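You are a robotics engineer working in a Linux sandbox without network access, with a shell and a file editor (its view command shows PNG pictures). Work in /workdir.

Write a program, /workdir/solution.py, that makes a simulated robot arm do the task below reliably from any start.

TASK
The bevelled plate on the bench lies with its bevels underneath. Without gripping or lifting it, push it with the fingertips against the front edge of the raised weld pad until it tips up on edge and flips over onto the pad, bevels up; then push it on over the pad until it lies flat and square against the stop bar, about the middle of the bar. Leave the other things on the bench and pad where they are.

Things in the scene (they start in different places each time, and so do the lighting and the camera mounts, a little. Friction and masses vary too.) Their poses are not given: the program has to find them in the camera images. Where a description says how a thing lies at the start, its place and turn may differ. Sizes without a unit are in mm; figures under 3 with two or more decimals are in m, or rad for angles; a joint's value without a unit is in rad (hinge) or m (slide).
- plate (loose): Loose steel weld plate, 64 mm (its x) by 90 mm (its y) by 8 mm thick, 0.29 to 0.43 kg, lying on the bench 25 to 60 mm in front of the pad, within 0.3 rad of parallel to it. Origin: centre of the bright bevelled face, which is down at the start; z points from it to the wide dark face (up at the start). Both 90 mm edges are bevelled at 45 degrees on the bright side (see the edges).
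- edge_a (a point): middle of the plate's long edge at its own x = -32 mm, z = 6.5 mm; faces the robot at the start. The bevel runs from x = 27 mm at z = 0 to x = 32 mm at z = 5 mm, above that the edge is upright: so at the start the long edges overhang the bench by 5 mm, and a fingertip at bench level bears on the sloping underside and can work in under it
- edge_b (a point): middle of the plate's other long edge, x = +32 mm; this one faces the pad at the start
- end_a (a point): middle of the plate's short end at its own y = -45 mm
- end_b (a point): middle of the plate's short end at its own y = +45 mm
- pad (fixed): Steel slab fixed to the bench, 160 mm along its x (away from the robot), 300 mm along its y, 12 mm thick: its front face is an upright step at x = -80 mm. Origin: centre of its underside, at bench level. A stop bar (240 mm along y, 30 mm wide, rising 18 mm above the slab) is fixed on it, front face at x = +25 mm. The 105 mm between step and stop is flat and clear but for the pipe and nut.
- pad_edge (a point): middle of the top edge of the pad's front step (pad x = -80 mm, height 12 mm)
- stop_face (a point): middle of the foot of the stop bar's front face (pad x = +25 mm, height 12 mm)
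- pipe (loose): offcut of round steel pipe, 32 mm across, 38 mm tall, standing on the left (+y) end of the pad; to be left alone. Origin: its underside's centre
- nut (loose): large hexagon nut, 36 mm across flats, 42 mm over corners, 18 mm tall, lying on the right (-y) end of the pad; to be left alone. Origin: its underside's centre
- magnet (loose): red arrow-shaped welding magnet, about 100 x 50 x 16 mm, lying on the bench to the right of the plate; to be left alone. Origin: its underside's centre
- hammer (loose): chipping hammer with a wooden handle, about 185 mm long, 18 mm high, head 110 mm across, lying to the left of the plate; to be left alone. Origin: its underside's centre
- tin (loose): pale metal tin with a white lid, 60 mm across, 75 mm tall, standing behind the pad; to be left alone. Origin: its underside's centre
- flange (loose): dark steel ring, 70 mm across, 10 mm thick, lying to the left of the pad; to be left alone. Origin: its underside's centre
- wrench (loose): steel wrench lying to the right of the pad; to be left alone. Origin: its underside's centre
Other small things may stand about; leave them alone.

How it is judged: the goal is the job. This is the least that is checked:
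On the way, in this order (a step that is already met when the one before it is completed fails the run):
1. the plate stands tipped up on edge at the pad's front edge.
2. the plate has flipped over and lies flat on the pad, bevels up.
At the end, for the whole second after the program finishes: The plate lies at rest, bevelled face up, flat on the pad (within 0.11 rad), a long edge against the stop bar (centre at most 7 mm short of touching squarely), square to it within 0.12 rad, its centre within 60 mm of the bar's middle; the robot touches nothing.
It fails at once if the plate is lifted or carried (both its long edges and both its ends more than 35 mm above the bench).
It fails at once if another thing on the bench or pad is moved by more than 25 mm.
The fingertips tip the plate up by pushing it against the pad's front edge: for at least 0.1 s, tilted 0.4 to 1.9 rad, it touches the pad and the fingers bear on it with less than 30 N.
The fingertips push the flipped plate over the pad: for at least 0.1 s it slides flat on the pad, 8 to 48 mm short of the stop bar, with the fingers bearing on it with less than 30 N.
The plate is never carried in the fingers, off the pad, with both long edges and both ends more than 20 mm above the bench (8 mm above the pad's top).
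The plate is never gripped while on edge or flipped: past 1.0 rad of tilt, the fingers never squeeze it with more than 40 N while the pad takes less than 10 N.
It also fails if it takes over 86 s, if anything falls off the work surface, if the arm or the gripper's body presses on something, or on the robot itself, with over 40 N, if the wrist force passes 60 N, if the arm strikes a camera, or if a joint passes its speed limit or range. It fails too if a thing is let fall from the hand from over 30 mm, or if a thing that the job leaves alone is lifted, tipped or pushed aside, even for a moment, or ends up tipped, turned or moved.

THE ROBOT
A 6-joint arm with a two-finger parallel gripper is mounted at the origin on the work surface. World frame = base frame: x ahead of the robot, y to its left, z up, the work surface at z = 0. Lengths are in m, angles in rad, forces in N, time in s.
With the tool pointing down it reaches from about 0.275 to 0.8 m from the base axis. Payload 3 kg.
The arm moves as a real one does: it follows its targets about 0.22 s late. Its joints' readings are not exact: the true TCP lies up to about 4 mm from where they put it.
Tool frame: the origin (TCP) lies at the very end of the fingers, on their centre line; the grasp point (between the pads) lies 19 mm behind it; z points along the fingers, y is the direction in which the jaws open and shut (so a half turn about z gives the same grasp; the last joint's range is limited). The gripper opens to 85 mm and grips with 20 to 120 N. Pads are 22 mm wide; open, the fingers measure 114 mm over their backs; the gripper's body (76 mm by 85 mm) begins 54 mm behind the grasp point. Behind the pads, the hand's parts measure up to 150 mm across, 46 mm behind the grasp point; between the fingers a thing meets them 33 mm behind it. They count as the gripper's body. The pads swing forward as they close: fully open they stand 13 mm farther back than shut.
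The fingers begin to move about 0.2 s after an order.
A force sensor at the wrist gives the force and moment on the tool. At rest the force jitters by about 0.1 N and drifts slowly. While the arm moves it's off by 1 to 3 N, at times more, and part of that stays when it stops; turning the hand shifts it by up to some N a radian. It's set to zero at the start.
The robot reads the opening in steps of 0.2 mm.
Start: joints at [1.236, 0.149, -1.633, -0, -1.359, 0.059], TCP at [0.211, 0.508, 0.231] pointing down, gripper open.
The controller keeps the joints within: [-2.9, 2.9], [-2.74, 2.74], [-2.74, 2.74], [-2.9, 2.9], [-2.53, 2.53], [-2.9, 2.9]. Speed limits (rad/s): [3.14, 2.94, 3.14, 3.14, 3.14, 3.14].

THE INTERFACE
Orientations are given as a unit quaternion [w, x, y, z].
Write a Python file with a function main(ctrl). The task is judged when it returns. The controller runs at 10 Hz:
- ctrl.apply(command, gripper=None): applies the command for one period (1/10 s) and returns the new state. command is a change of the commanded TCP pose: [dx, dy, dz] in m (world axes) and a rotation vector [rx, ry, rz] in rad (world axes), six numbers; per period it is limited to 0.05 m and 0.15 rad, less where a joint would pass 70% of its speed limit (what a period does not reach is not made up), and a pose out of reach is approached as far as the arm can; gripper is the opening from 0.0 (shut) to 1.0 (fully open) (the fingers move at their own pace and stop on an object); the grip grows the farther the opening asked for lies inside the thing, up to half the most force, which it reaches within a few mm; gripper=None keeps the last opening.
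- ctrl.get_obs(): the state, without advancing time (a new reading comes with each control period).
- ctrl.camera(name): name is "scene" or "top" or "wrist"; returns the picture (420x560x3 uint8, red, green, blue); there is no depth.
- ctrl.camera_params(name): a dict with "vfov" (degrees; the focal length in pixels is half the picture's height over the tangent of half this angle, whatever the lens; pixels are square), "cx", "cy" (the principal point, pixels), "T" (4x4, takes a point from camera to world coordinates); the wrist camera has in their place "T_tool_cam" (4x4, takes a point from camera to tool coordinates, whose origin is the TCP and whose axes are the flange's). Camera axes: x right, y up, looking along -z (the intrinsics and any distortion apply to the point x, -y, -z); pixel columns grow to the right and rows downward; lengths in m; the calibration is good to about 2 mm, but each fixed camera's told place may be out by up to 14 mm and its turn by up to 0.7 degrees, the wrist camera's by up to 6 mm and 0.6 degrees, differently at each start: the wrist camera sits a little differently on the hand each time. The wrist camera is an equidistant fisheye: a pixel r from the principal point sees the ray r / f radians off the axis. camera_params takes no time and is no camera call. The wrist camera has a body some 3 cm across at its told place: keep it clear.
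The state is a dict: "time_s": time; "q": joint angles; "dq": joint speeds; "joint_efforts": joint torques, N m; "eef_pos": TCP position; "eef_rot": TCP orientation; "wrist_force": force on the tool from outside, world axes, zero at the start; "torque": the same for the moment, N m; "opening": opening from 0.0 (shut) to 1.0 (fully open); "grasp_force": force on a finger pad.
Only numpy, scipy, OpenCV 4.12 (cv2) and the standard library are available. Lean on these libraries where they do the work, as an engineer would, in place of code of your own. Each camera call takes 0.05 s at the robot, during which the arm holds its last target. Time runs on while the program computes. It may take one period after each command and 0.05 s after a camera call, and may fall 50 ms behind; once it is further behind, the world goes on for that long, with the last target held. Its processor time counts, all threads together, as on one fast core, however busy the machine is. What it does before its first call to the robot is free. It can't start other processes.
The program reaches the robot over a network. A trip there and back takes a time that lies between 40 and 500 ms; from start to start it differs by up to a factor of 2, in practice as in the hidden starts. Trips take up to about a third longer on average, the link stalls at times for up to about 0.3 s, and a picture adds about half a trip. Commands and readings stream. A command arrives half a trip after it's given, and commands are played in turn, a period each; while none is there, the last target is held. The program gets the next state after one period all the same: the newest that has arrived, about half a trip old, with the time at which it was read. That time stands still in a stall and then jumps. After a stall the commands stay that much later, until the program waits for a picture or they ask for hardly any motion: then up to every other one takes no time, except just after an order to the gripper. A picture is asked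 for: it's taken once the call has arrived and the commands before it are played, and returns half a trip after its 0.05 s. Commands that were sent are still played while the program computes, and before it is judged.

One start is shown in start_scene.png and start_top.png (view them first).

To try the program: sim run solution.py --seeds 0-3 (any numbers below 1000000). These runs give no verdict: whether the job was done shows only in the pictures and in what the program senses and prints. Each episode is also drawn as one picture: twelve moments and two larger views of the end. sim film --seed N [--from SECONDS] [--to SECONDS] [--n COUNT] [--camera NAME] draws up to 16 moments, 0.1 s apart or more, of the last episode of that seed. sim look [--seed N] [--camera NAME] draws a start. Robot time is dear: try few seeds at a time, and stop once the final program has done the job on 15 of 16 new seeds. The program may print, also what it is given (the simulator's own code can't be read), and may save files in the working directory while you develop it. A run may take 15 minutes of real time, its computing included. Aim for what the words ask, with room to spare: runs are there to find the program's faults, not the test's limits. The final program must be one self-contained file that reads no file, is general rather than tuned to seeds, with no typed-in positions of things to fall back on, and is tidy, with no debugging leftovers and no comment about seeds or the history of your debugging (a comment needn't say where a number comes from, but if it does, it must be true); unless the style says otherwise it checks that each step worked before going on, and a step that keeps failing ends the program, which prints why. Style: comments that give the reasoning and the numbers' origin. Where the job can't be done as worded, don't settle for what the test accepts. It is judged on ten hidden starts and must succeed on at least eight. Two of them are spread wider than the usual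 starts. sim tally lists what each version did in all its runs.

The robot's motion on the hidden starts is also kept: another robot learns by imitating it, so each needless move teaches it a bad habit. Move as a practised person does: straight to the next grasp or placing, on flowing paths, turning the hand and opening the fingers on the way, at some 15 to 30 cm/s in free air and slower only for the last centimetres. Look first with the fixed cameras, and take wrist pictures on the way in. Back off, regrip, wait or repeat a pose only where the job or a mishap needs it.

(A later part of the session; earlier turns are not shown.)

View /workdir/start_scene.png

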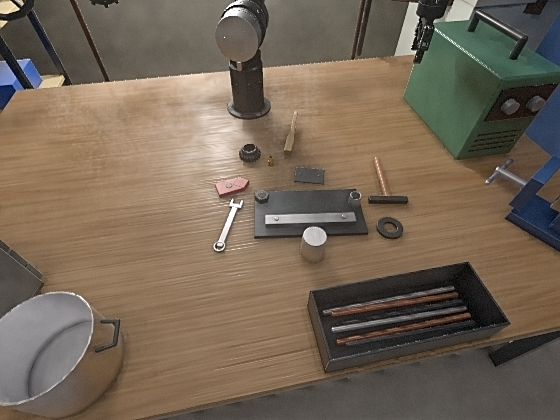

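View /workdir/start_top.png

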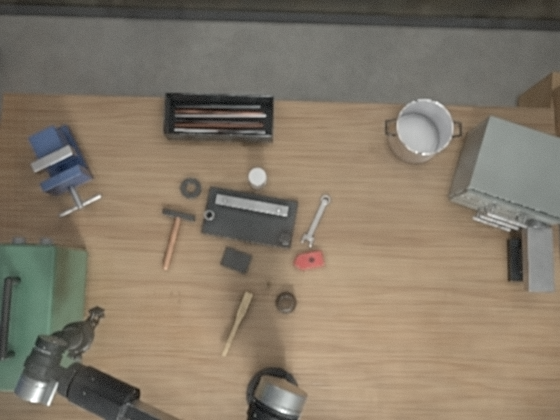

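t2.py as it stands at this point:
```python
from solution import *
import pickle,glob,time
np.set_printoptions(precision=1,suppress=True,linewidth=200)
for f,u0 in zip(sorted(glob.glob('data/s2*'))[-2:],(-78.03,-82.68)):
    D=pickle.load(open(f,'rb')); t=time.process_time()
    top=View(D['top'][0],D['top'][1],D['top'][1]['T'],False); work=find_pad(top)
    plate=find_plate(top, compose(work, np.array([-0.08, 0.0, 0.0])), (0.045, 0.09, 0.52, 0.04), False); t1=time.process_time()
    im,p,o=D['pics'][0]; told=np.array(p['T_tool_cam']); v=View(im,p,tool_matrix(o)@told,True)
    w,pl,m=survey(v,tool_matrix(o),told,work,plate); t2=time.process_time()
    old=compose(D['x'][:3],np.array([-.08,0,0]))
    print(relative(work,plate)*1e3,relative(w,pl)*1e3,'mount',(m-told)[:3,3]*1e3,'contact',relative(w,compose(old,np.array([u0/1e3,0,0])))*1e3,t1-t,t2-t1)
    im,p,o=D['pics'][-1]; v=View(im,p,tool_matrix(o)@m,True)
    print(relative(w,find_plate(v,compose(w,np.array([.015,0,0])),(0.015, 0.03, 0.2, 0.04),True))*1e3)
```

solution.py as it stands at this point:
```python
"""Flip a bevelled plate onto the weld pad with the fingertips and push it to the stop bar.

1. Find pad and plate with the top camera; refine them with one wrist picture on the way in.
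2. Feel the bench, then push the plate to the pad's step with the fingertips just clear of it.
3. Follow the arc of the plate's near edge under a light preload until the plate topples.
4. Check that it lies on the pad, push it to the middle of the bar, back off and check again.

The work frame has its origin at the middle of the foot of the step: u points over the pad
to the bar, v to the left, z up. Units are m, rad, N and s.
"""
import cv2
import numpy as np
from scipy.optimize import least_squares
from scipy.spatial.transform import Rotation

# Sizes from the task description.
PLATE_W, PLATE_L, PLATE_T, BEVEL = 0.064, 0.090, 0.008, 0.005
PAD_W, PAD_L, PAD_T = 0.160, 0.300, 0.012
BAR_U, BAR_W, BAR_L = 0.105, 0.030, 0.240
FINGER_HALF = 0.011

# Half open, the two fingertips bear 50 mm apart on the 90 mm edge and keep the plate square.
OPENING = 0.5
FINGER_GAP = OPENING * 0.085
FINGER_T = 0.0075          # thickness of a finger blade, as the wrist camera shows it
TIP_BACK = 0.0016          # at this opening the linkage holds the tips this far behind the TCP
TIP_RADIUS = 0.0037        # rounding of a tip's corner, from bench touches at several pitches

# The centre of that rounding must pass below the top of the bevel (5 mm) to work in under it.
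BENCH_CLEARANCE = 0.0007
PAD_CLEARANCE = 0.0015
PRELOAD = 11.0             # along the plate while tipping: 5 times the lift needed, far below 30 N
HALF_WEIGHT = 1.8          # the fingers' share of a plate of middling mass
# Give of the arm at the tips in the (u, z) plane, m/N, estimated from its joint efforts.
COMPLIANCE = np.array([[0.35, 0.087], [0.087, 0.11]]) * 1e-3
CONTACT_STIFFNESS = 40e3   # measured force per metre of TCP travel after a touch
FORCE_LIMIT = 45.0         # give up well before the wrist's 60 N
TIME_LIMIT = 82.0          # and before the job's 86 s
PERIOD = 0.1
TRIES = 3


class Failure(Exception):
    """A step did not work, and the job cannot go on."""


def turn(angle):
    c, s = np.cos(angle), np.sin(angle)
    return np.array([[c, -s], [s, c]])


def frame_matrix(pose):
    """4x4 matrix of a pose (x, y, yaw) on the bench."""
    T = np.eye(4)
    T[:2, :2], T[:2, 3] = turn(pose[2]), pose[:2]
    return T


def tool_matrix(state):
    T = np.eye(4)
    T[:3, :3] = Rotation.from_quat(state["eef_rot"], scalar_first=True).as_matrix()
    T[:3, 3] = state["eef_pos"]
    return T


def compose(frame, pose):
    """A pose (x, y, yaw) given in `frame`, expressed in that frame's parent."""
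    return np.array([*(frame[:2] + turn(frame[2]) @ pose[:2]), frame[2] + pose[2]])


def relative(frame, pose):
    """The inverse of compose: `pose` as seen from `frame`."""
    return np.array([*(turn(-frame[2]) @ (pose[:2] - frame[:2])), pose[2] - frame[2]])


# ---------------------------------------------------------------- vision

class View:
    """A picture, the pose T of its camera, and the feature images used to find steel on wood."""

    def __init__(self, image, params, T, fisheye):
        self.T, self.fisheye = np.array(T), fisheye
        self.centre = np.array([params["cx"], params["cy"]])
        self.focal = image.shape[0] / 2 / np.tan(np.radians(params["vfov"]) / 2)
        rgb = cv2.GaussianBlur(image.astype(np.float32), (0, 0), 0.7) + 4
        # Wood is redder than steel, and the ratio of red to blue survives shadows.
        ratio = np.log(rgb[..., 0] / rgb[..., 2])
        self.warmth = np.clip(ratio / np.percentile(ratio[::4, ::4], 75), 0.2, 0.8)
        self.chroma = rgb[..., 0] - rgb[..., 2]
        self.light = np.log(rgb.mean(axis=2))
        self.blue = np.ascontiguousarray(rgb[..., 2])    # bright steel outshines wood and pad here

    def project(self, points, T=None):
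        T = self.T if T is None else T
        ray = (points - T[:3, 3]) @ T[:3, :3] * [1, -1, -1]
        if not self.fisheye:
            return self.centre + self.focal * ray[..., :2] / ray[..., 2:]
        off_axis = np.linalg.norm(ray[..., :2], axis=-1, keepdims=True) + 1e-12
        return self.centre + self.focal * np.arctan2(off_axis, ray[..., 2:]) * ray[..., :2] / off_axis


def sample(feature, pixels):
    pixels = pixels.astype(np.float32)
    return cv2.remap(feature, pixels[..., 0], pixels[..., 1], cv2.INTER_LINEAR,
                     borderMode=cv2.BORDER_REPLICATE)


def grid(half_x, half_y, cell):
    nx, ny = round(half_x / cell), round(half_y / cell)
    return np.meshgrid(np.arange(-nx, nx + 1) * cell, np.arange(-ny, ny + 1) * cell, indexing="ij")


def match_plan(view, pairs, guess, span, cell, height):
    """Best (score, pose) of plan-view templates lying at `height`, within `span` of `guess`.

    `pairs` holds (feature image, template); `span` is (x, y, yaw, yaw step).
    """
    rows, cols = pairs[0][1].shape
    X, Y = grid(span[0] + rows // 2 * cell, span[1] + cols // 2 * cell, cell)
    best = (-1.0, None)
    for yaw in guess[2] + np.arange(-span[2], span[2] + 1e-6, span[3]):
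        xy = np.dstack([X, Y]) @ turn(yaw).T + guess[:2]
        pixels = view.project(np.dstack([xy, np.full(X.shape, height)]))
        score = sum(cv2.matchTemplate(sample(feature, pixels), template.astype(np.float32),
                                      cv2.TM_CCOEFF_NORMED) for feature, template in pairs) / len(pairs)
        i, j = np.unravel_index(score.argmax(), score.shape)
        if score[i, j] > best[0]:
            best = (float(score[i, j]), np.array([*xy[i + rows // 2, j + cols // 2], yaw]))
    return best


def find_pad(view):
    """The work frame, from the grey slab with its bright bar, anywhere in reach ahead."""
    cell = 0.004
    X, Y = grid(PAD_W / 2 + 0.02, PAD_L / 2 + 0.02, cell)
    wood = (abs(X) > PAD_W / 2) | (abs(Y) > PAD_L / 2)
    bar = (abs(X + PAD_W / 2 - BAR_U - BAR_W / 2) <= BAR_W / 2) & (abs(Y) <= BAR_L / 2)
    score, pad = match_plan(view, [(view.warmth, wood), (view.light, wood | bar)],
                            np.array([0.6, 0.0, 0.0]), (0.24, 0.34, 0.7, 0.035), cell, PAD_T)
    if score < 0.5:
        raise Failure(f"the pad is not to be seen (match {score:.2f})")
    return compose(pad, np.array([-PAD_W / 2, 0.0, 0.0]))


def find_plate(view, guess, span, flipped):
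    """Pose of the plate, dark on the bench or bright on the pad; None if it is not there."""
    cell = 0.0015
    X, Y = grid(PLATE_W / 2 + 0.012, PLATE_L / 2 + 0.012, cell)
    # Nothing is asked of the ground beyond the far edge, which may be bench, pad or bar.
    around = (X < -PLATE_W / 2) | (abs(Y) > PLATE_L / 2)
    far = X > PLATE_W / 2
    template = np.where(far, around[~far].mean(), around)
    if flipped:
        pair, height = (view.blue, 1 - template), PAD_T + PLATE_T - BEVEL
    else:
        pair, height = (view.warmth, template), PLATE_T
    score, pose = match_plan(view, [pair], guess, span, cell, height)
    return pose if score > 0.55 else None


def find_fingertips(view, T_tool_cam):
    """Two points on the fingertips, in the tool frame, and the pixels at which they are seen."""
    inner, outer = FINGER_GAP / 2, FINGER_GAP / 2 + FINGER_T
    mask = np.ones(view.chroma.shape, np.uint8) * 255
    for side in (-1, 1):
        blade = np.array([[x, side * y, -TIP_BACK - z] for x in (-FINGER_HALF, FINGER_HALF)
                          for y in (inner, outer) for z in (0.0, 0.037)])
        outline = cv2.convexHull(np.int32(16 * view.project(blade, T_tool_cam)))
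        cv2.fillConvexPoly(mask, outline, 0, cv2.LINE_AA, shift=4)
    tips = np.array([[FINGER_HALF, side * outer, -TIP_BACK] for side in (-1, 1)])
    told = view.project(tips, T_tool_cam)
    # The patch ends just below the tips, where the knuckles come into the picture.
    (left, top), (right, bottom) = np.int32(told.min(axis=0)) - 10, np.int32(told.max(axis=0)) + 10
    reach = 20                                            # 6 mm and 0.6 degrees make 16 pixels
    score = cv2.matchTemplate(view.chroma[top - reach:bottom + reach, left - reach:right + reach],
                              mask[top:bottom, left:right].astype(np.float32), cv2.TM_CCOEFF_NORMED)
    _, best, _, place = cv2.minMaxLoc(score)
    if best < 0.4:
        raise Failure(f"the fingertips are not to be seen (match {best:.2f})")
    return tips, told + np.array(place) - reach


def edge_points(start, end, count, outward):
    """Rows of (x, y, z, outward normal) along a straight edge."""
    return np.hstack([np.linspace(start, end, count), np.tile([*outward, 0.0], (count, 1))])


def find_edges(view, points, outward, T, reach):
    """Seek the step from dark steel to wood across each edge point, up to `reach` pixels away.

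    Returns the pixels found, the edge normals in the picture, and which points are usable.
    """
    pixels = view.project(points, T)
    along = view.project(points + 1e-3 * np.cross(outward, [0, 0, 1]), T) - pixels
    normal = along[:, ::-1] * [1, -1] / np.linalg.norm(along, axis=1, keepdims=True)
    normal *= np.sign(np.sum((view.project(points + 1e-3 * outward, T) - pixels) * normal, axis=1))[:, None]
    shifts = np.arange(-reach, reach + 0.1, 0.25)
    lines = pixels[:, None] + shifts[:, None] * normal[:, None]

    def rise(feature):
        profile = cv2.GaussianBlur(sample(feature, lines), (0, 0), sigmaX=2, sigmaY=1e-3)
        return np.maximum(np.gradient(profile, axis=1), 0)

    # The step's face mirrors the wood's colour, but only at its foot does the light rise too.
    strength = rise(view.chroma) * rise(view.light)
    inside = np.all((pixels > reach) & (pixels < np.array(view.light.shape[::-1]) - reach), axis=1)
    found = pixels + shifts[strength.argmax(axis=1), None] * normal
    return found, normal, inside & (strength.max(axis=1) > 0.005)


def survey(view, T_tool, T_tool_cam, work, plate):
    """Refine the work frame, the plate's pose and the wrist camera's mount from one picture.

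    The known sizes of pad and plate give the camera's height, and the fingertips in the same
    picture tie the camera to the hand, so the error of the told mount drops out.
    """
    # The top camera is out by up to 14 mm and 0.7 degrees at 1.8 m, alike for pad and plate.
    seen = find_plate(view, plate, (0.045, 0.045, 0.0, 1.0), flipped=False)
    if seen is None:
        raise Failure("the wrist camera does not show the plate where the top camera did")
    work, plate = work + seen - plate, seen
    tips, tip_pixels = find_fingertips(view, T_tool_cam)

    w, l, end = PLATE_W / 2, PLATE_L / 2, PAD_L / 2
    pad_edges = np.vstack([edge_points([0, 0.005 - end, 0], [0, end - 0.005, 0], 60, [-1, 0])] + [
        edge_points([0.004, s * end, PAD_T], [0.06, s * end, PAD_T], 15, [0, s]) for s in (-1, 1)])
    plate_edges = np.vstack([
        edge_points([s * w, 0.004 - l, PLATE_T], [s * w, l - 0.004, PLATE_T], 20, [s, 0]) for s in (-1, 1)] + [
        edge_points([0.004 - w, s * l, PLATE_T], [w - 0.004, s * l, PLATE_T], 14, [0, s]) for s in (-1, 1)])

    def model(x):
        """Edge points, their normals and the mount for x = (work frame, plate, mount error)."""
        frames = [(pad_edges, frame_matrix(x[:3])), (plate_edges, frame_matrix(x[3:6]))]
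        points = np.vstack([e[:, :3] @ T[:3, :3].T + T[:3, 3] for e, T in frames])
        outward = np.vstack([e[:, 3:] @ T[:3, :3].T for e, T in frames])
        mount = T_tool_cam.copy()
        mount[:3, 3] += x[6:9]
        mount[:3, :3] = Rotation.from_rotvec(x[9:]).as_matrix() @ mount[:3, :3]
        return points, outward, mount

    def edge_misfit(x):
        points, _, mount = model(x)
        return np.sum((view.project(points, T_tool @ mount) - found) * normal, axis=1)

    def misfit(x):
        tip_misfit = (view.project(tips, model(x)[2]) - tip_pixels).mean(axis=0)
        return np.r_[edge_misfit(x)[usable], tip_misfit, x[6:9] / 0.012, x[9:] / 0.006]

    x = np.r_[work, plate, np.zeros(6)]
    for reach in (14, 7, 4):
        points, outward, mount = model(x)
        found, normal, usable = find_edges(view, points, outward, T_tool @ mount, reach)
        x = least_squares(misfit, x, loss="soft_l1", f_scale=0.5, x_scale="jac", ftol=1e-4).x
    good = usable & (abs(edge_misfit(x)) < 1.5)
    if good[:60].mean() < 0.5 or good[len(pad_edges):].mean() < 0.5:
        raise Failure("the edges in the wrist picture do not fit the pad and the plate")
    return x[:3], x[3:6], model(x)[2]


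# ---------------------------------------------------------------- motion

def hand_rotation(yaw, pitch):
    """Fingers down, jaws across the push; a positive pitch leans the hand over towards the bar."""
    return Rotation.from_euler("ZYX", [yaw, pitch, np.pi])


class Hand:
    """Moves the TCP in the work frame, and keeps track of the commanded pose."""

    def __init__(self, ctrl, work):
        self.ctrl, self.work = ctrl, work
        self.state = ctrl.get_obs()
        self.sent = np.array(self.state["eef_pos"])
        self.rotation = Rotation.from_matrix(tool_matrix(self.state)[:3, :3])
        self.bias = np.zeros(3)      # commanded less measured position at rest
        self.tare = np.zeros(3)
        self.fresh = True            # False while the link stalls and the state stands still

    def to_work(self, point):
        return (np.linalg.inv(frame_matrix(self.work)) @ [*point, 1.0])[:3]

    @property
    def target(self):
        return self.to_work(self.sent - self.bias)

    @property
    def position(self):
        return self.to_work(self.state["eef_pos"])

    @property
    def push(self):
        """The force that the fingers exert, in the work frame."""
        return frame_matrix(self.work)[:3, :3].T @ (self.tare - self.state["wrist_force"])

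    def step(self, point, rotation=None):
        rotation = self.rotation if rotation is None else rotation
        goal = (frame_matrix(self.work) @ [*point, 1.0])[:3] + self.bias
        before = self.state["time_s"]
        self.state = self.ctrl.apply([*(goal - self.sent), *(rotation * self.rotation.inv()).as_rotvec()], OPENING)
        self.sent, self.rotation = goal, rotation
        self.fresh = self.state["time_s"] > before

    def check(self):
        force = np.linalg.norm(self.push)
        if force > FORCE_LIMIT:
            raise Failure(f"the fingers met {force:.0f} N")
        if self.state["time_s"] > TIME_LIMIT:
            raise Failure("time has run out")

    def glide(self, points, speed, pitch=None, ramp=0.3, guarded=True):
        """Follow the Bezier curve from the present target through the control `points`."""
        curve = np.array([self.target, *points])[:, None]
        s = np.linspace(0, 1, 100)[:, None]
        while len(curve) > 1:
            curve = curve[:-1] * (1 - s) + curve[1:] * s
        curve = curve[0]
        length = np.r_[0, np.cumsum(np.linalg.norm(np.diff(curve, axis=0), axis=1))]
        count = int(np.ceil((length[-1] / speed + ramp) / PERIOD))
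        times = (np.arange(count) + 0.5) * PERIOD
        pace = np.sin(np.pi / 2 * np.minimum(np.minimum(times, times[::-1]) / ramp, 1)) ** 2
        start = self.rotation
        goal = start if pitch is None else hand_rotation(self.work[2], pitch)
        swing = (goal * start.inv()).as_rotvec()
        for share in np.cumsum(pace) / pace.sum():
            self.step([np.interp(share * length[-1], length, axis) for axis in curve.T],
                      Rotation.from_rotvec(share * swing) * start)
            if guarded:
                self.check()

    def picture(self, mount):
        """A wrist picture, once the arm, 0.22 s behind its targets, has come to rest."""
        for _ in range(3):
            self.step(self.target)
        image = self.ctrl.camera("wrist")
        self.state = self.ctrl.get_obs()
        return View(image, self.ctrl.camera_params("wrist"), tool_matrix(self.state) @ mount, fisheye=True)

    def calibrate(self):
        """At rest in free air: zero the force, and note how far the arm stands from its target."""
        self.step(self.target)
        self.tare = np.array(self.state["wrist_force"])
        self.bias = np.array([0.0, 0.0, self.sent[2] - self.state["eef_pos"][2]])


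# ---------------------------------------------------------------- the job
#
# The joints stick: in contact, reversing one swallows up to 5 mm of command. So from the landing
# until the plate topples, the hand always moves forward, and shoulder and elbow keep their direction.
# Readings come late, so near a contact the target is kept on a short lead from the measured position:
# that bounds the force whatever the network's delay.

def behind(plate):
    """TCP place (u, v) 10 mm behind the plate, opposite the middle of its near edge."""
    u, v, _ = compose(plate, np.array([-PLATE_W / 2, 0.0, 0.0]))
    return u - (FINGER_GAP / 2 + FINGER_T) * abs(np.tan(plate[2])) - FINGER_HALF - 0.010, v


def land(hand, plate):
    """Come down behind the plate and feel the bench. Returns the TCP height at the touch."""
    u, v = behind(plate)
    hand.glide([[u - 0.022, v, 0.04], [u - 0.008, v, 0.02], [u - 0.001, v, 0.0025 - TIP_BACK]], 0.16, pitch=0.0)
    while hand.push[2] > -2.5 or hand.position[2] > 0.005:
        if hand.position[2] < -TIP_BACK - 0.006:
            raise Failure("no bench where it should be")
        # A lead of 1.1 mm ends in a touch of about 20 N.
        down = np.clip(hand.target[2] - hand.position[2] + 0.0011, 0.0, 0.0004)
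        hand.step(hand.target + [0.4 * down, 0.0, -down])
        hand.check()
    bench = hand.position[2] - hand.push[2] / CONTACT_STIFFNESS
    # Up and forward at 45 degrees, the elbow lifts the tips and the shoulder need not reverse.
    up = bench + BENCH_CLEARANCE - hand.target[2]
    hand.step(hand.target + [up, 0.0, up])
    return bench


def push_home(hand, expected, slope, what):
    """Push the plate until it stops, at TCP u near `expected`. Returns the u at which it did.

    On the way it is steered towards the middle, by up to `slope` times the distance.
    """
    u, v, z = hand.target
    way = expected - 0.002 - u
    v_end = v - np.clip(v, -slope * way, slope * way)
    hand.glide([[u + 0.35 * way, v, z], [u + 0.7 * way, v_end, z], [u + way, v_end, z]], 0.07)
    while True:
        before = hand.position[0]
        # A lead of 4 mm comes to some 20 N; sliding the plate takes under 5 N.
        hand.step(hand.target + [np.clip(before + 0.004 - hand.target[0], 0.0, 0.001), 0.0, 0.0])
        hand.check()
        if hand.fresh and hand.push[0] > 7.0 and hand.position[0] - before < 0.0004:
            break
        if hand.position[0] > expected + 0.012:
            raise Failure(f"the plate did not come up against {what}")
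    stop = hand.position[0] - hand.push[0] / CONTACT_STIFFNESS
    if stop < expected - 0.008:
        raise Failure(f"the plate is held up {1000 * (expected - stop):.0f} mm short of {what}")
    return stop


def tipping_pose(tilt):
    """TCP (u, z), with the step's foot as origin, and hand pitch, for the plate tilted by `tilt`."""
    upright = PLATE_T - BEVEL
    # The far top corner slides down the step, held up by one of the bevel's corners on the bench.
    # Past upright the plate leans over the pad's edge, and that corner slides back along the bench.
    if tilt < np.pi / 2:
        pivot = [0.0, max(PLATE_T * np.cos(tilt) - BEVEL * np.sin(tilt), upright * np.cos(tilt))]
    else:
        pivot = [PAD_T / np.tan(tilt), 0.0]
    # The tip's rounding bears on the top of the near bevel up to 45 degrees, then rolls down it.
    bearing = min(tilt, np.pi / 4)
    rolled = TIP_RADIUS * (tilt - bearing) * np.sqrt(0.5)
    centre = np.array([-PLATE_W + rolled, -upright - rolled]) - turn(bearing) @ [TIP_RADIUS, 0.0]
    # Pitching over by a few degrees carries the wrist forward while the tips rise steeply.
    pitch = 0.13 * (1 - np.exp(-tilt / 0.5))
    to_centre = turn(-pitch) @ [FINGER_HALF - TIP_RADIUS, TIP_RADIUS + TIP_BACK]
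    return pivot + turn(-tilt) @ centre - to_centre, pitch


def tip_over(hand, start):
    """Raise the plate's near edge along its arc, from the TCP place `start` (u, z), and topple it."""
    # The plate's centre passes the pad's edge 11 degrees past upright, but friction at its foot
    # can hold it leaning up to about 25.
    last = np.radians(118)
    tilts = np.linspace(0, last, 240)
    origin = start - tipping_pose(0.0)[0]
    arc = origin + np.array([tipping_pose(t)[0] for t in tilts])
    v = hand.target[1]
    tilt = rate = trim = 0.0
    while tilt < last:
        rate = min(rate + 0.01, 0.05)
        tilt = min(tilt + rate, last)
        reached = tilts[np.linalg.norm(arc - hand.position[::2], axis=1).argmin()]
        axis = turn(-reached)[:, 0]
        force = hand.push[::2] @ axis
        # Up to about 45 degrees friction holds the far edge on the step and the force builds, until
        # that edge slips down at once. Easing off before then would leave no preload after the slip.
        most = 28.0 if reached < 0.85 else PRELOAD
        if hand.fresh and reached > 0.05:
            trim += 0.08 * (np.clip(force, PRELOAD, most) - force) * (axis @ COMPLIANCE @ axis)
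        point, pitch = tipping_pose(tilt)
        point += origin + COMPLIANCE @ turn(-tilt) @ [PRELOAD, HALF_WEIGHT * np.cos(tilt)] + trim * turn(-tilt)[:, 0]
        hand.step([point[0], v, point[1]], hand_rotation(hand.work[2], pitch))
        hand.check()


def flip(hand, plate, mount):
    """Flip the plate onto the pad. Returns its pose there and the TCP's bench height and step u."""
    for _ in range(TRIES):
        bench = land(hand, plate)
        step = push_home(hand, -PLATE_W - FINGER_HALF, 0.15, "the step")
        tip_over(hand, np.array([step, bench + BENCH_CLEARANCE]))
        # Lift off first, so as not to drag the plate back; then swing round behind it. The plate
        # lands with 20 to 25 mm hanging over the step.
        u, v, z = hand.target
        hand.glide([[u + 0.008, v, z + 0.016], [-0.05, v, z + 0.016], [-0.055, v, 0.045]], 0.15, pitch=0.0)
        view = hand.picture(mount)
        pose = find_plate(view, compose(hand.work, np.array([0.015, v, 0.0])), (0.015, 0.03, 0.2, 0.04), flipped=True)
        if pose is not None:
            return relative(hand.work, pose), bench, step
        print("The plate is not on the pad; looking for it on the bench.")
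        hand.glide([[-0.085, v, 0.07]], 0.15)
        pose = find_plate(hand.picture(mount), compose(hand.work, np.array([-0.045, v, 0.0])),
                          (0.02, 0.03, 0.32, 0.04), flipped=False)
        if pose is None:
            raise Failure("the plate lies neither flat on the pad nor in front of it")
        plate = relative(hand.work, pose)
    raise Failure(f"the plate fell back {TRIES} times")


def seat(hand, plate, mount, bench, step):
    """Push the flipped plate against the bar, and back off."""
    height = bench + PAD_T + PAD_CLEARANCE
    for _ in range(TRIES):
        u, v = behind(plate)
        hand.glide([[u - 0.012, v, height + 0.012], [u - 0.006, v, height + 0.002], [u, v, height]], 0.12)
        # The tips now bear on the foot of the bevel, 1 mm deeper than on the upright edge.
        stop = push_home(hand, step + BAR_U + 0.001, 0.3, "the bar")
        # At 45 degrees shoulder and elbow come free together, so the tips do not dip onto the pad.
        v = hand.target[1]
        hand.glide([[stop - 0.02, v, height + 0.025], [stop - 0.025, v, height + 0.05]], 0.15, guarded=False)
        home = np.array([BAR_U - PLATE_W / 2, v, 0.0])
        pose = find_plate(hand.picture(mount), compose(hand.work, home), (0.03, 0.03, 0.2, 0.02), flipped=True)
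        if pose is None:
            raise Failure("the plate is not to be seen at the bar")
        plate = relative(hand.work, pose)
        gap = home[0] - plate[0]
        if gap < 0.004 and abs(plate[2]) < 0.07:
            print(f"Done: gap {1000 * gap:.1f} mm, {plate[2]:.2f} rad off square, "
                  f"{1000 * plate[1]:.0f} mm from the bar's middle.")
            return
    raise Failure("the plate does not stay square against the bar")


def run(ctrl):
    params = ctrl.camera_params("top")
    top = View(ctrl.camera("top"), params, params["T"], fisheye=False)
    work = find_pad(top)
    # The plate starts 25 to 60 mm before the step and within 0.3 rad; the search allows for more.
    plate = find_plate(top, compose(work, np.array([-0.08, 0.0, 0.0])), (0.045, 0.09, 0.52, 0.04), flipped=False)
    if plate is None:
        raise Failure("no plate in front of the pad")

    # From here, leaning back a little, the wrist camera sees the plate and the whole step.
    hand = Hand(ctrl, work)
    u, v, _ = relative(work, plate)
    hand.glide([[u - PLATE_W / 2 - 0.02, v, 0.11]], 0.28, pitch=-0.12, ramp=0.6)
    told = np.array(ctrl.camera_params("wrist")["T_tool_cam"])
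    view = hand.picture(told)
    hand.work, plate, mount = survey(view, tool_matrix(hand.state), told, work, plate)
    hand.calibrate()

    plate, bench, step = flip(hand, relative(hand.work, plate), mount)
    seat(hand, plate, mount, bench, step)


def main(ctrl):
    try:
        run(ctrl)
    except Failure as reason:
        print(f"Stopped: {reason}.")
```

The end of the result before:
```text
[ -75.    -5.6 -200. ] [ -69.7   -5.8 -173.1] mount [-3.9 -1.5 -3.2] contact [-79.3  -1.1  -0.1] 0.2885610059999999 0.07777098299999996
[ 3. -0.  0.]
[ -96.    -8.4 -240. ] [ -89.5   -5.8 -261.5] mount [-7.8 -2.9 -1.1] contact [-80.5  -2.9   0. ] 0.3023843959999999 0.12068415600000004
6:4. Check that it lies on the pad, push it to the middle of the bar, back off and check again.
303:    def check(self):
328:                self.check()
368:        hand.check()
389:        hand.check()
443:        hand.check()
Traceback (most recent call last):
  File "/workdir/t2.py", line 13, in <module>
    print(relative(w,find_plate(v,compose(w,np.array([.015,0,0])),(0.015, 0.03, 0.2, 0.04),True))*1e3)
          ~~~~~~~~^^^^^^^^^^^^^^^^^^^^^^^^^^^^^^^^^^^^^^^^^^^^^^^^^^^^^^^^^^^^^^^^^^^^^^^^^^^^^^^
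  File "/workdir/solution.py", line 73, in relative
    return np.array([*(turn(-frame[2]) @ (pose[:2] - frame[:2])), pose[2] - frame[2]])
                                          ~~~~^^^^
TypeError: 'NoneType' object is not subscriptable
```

```bash
cd /workdir; cat > t3.py <<'E'
import solution as S
from solution import *
import pickle,glob,time
np.set_printoptions(precision=1,suppress=True,linewidth=200)
om=S.match_plan
def mp(*a):
    r=om(*a); print('  score',round(r[0],2)); return r
S.match_plan=mp
out=[]
def draw(im,v,T,polys):
    o=cv2.resize(im[...,::-1],None,fx=3,fy=3,interpolation=cv2.INTER_CUBIC)
    for P in polys:
        for a,b in zip(P[:-1],P[1:]):
            for h in v.project(np.linspace(a,b,14),T): cv2.circle(o,tuple(np.int32(h*3+1)),1,(0,255,0),-1)
    return o[:900,200:1400]
def rect(pose,x0,x1,y,z): return (np.array([[x0,-y,z,1],[x1,-y,z,1],[x1,y,z,1],[x0,y,z,1],[x0,-y,z,1]])@frame_matrix(pose).T)[:,:3]
for f,u0 in zip(sorted(glob.glob('data/s2*'))[-2:],(-78.03,-82.68)):
    D=pickle.load(open(f,'rb'))
    top=View(D['top'][0],D['top'][1],D['top'][1]['T'],False); work=find_pad(top)
    plate=find_plate(top, compose(work, np.array([-0.08, 0.0, 0.0])), (0.045, 0.09, 0.52, 0.04), False)
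    im,p,o=D['pics'][0]; told=np.array(p['T_tool_cam']); v=View(im,p,tool_matrix(o)@told,True)
    w,pl,m=survey(v,tool_matrix(o),told,work,plate); print(Rotation.from_matrix(m[:3,:3]@told[:3,:3].T).as_rotvec()*1e3)
    T=tool_matrix(o); tips=(np.array([[.011,-.029,-.0016,1],[.011,.029,-.0016,1]])@T.T)[:,:3]
    a=draw(im,v,T@m,[rect(w,0,.16,.15,0),rect(pl,-.032,.032,.045,.008),tips])
    im,p,o=D['pics'][-1]; v=View(im,p,tool_matrix(o)@m,True)
    q=find_plate(v,compose(w,np.array([.015,0,0])),(0.015, 0.03, 0.2, 0.04),True)
    out.append(np.hstack([a,draw(im,v,v.T,[rect(w,0,.16,.15,.012)]+([rect(q,-.032,.032,.045,.015)] if q is not None else []))]))
cv2.imwrite('m.png',np.vstack(out))
E
python3 t3.py
```

View /workdir/m.png

```text
  score 0.82
  score 0.79
  score 0.84
[ 2.1 28.4  0.2]
  score 0.6
  score 0.88
  score 0.78
  score 0.85
[ 1.4 31.7  0.1]
  score 0.46
```

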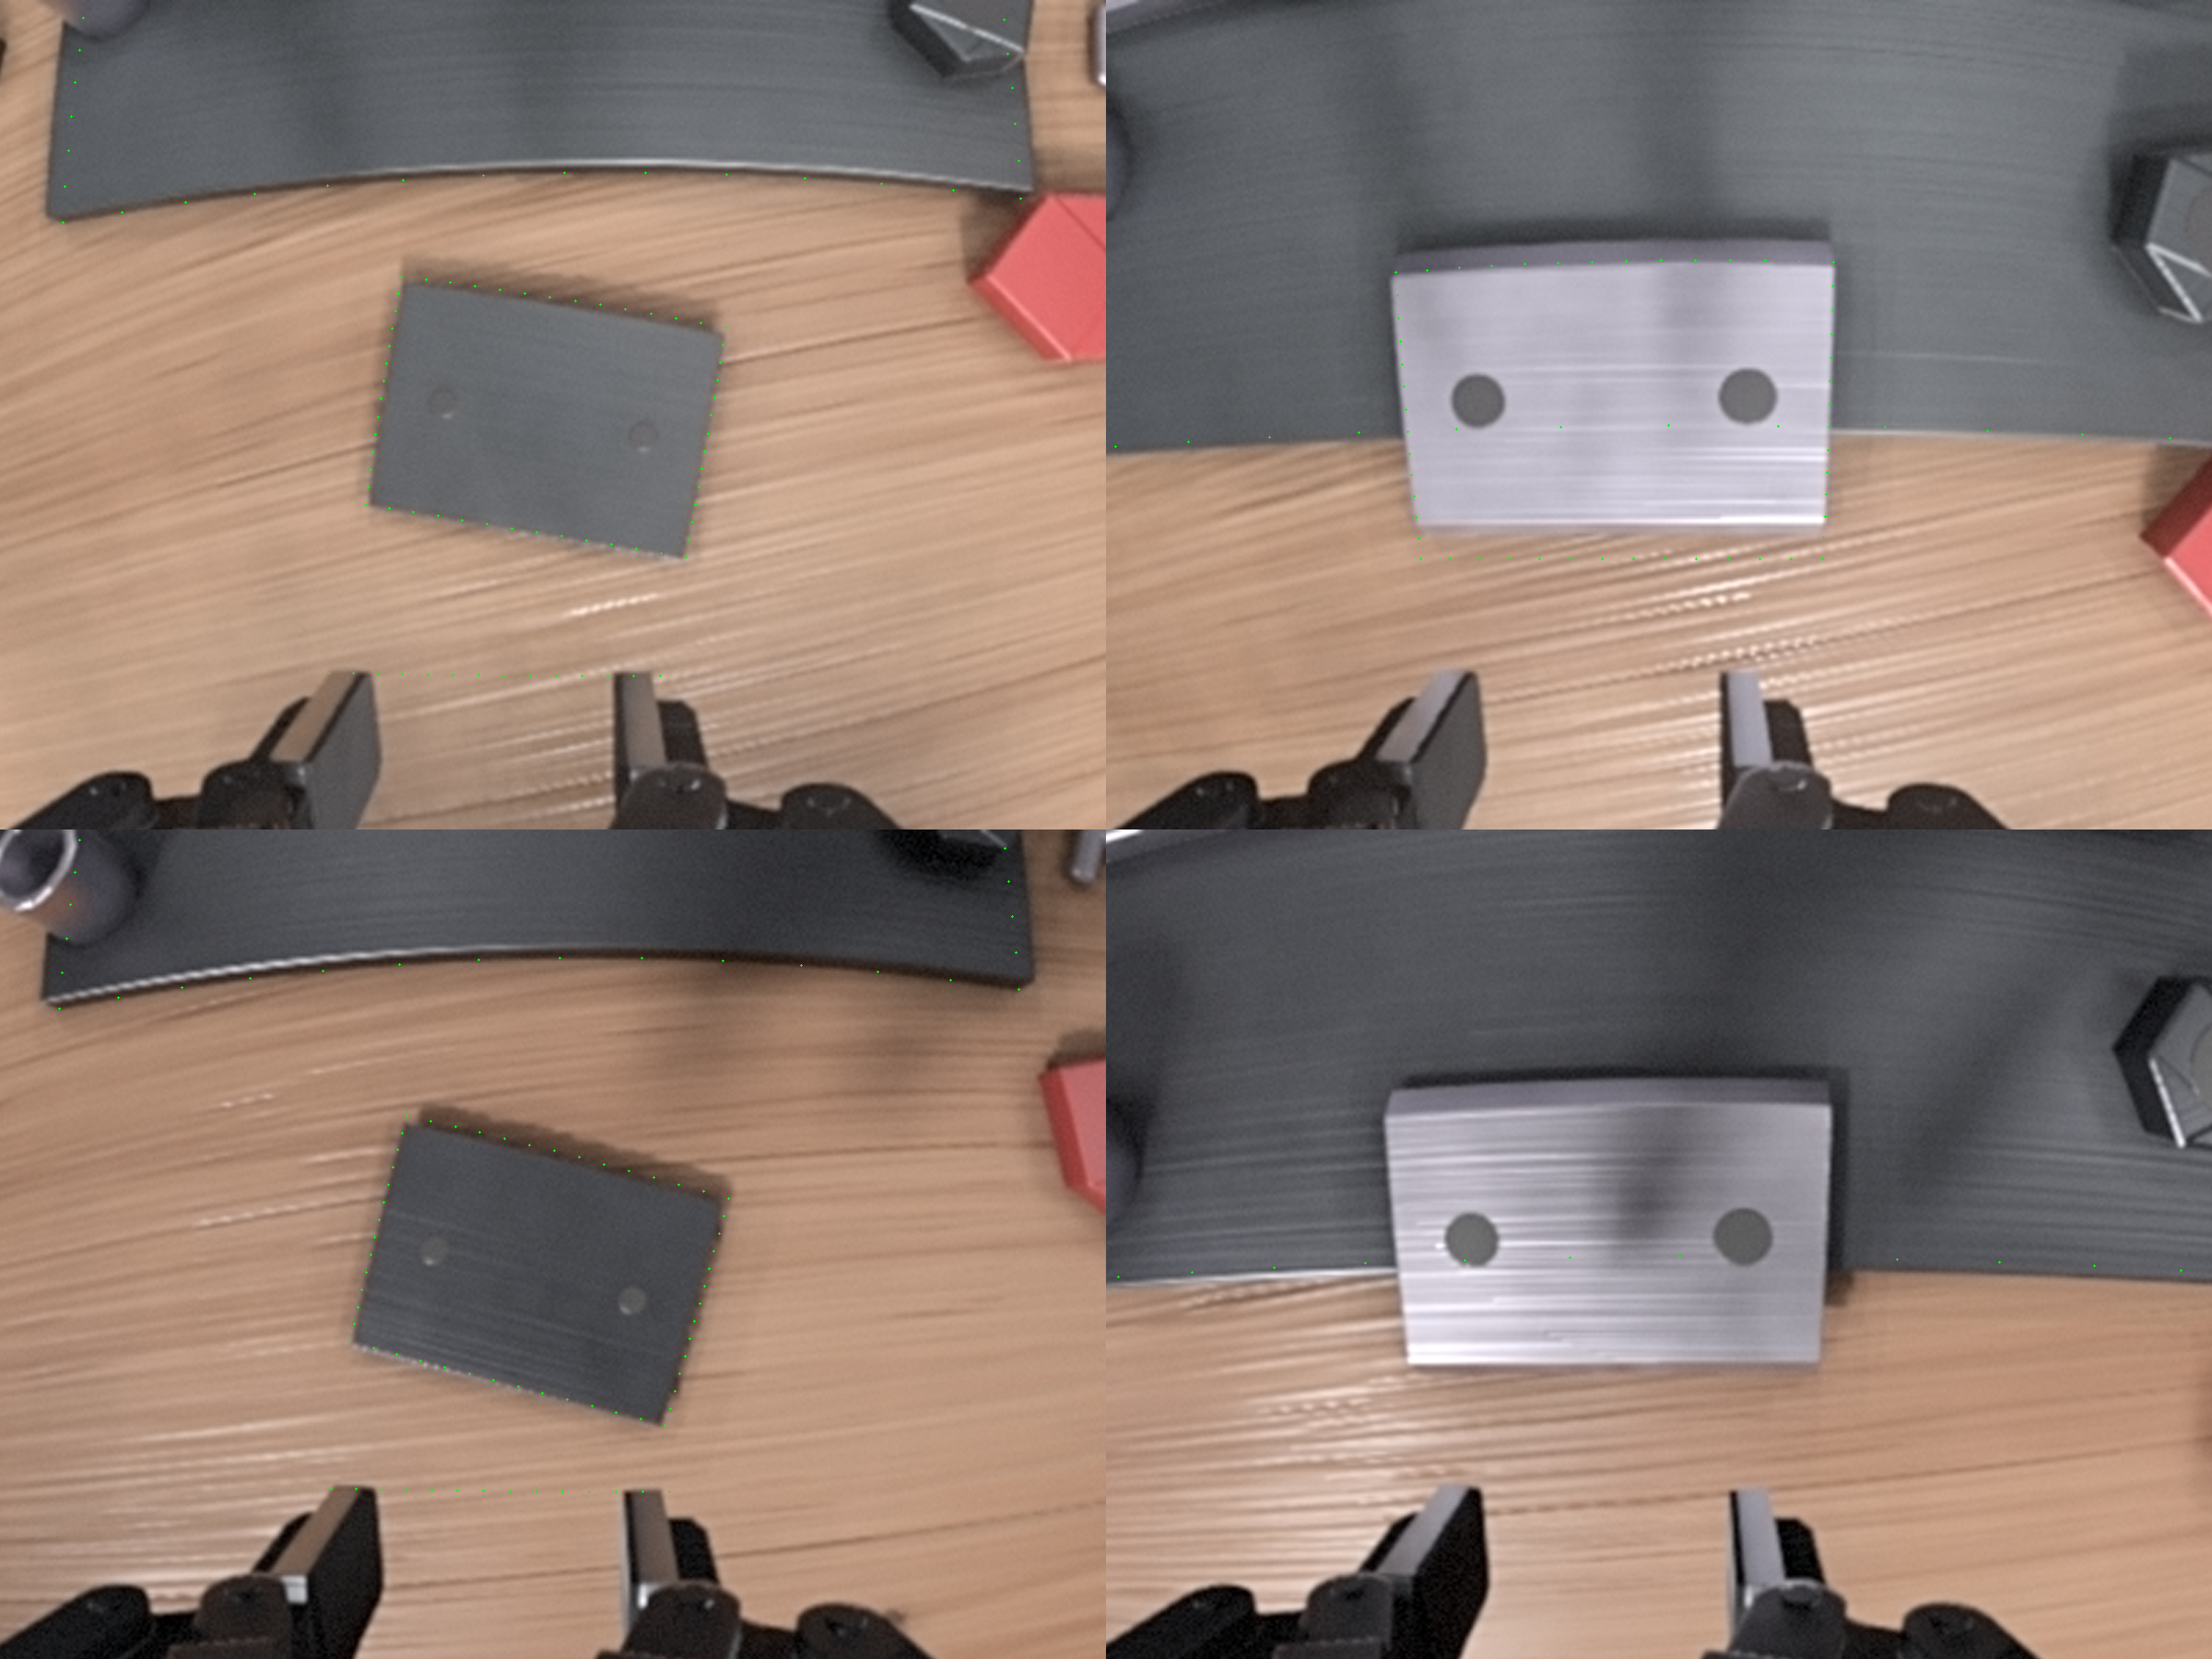

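```bash
cd /workdir; python3 - <<'E'
s=open('solution.py').read()
s=s.replace("        self.blue = np.ascontiguousarray(rgb[..., 2])    # bright steel outshines wood and pad here\n","        self.shine = np.sqrt(rgb[..., 2]) * (0.8 - self.warmth)    # high only on bright steel\n").replace("view.blue","view.shine")
s=s.replace("def find_edges(view, points, outward, T, reach):","def find_edges(view, points, outward, at_foot, T, reach):")
s=s.replace('''    # The step's face mirrors the wood's colour, but only at its foot does the light rise too.
    strength = rise(view.chroma) * rise(view.light)
''','''    # A shadow's border changes the chroma but not the warmth. The step's face, though, mirrors the
    # wood's colour; what marks its foot is that the light rises too.
    strength = rise(view.chroma) * np.where(at_foot[:, None], rise(view.light), rise(view.warmth))
''')
s=s.replace("        mount[:3, :3] = Rotation.from_rotvec(x[9:]).as_matrix() @ mount[:3, :3]\n","")
s=s.replace("mount[:3, 3] += x[6:9]","mount[:3, 3] += x[6:]")
s=s.replace("tip_misfit, x[6:9] / 0.012, x[9:] / 0.006]","tip_misfit]").replace("np.zeros(6)]","np.zeros(3)]")
s=s.replace("find_edges(view, points, outward, T_tool","find_edges(view, points, outward, at_foot, T_tool")
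s=s.replace("    x = np.r_[work, plate,","    at_foot = np.r_[pad_edges[:, 2], plate_edges[:, 2]] == 0\n    x = np.r_[work, plate,").replace("good[:60]","good[at_foot]")
s=s.replace("mount error)","mount shift)")
open('solution.py','w').write(s)
E
python3 t2.py; python3 t3.py
```

View /workdir/m.png

```text
[ -75.    -5.6 -200. ] [ -71.3   -5.4 -181.6] mount [ 2.5 -1.1 -7. ] contact [-78.7  -0.2  -0.5] 0.2752404500000001 0.061340154999999896
[ 9. -0.  0.]
[ -96.    -8.4 -240. ] [ -91.2   -4.6 -253.3] mount [-1.  -2.5 -5.1] contact [-79.5  -1.9  -0.6] 0.27852066099999995 0.049044332000000024
[9.  4.5 0. ]
  score 0.82
  score 0.79
  score 0.84
[0. 0. 0.]
  score 0.82
  score 0.88
  score 0.78
  score 0.85
[0. 0. 0.]
  score 0.81
```

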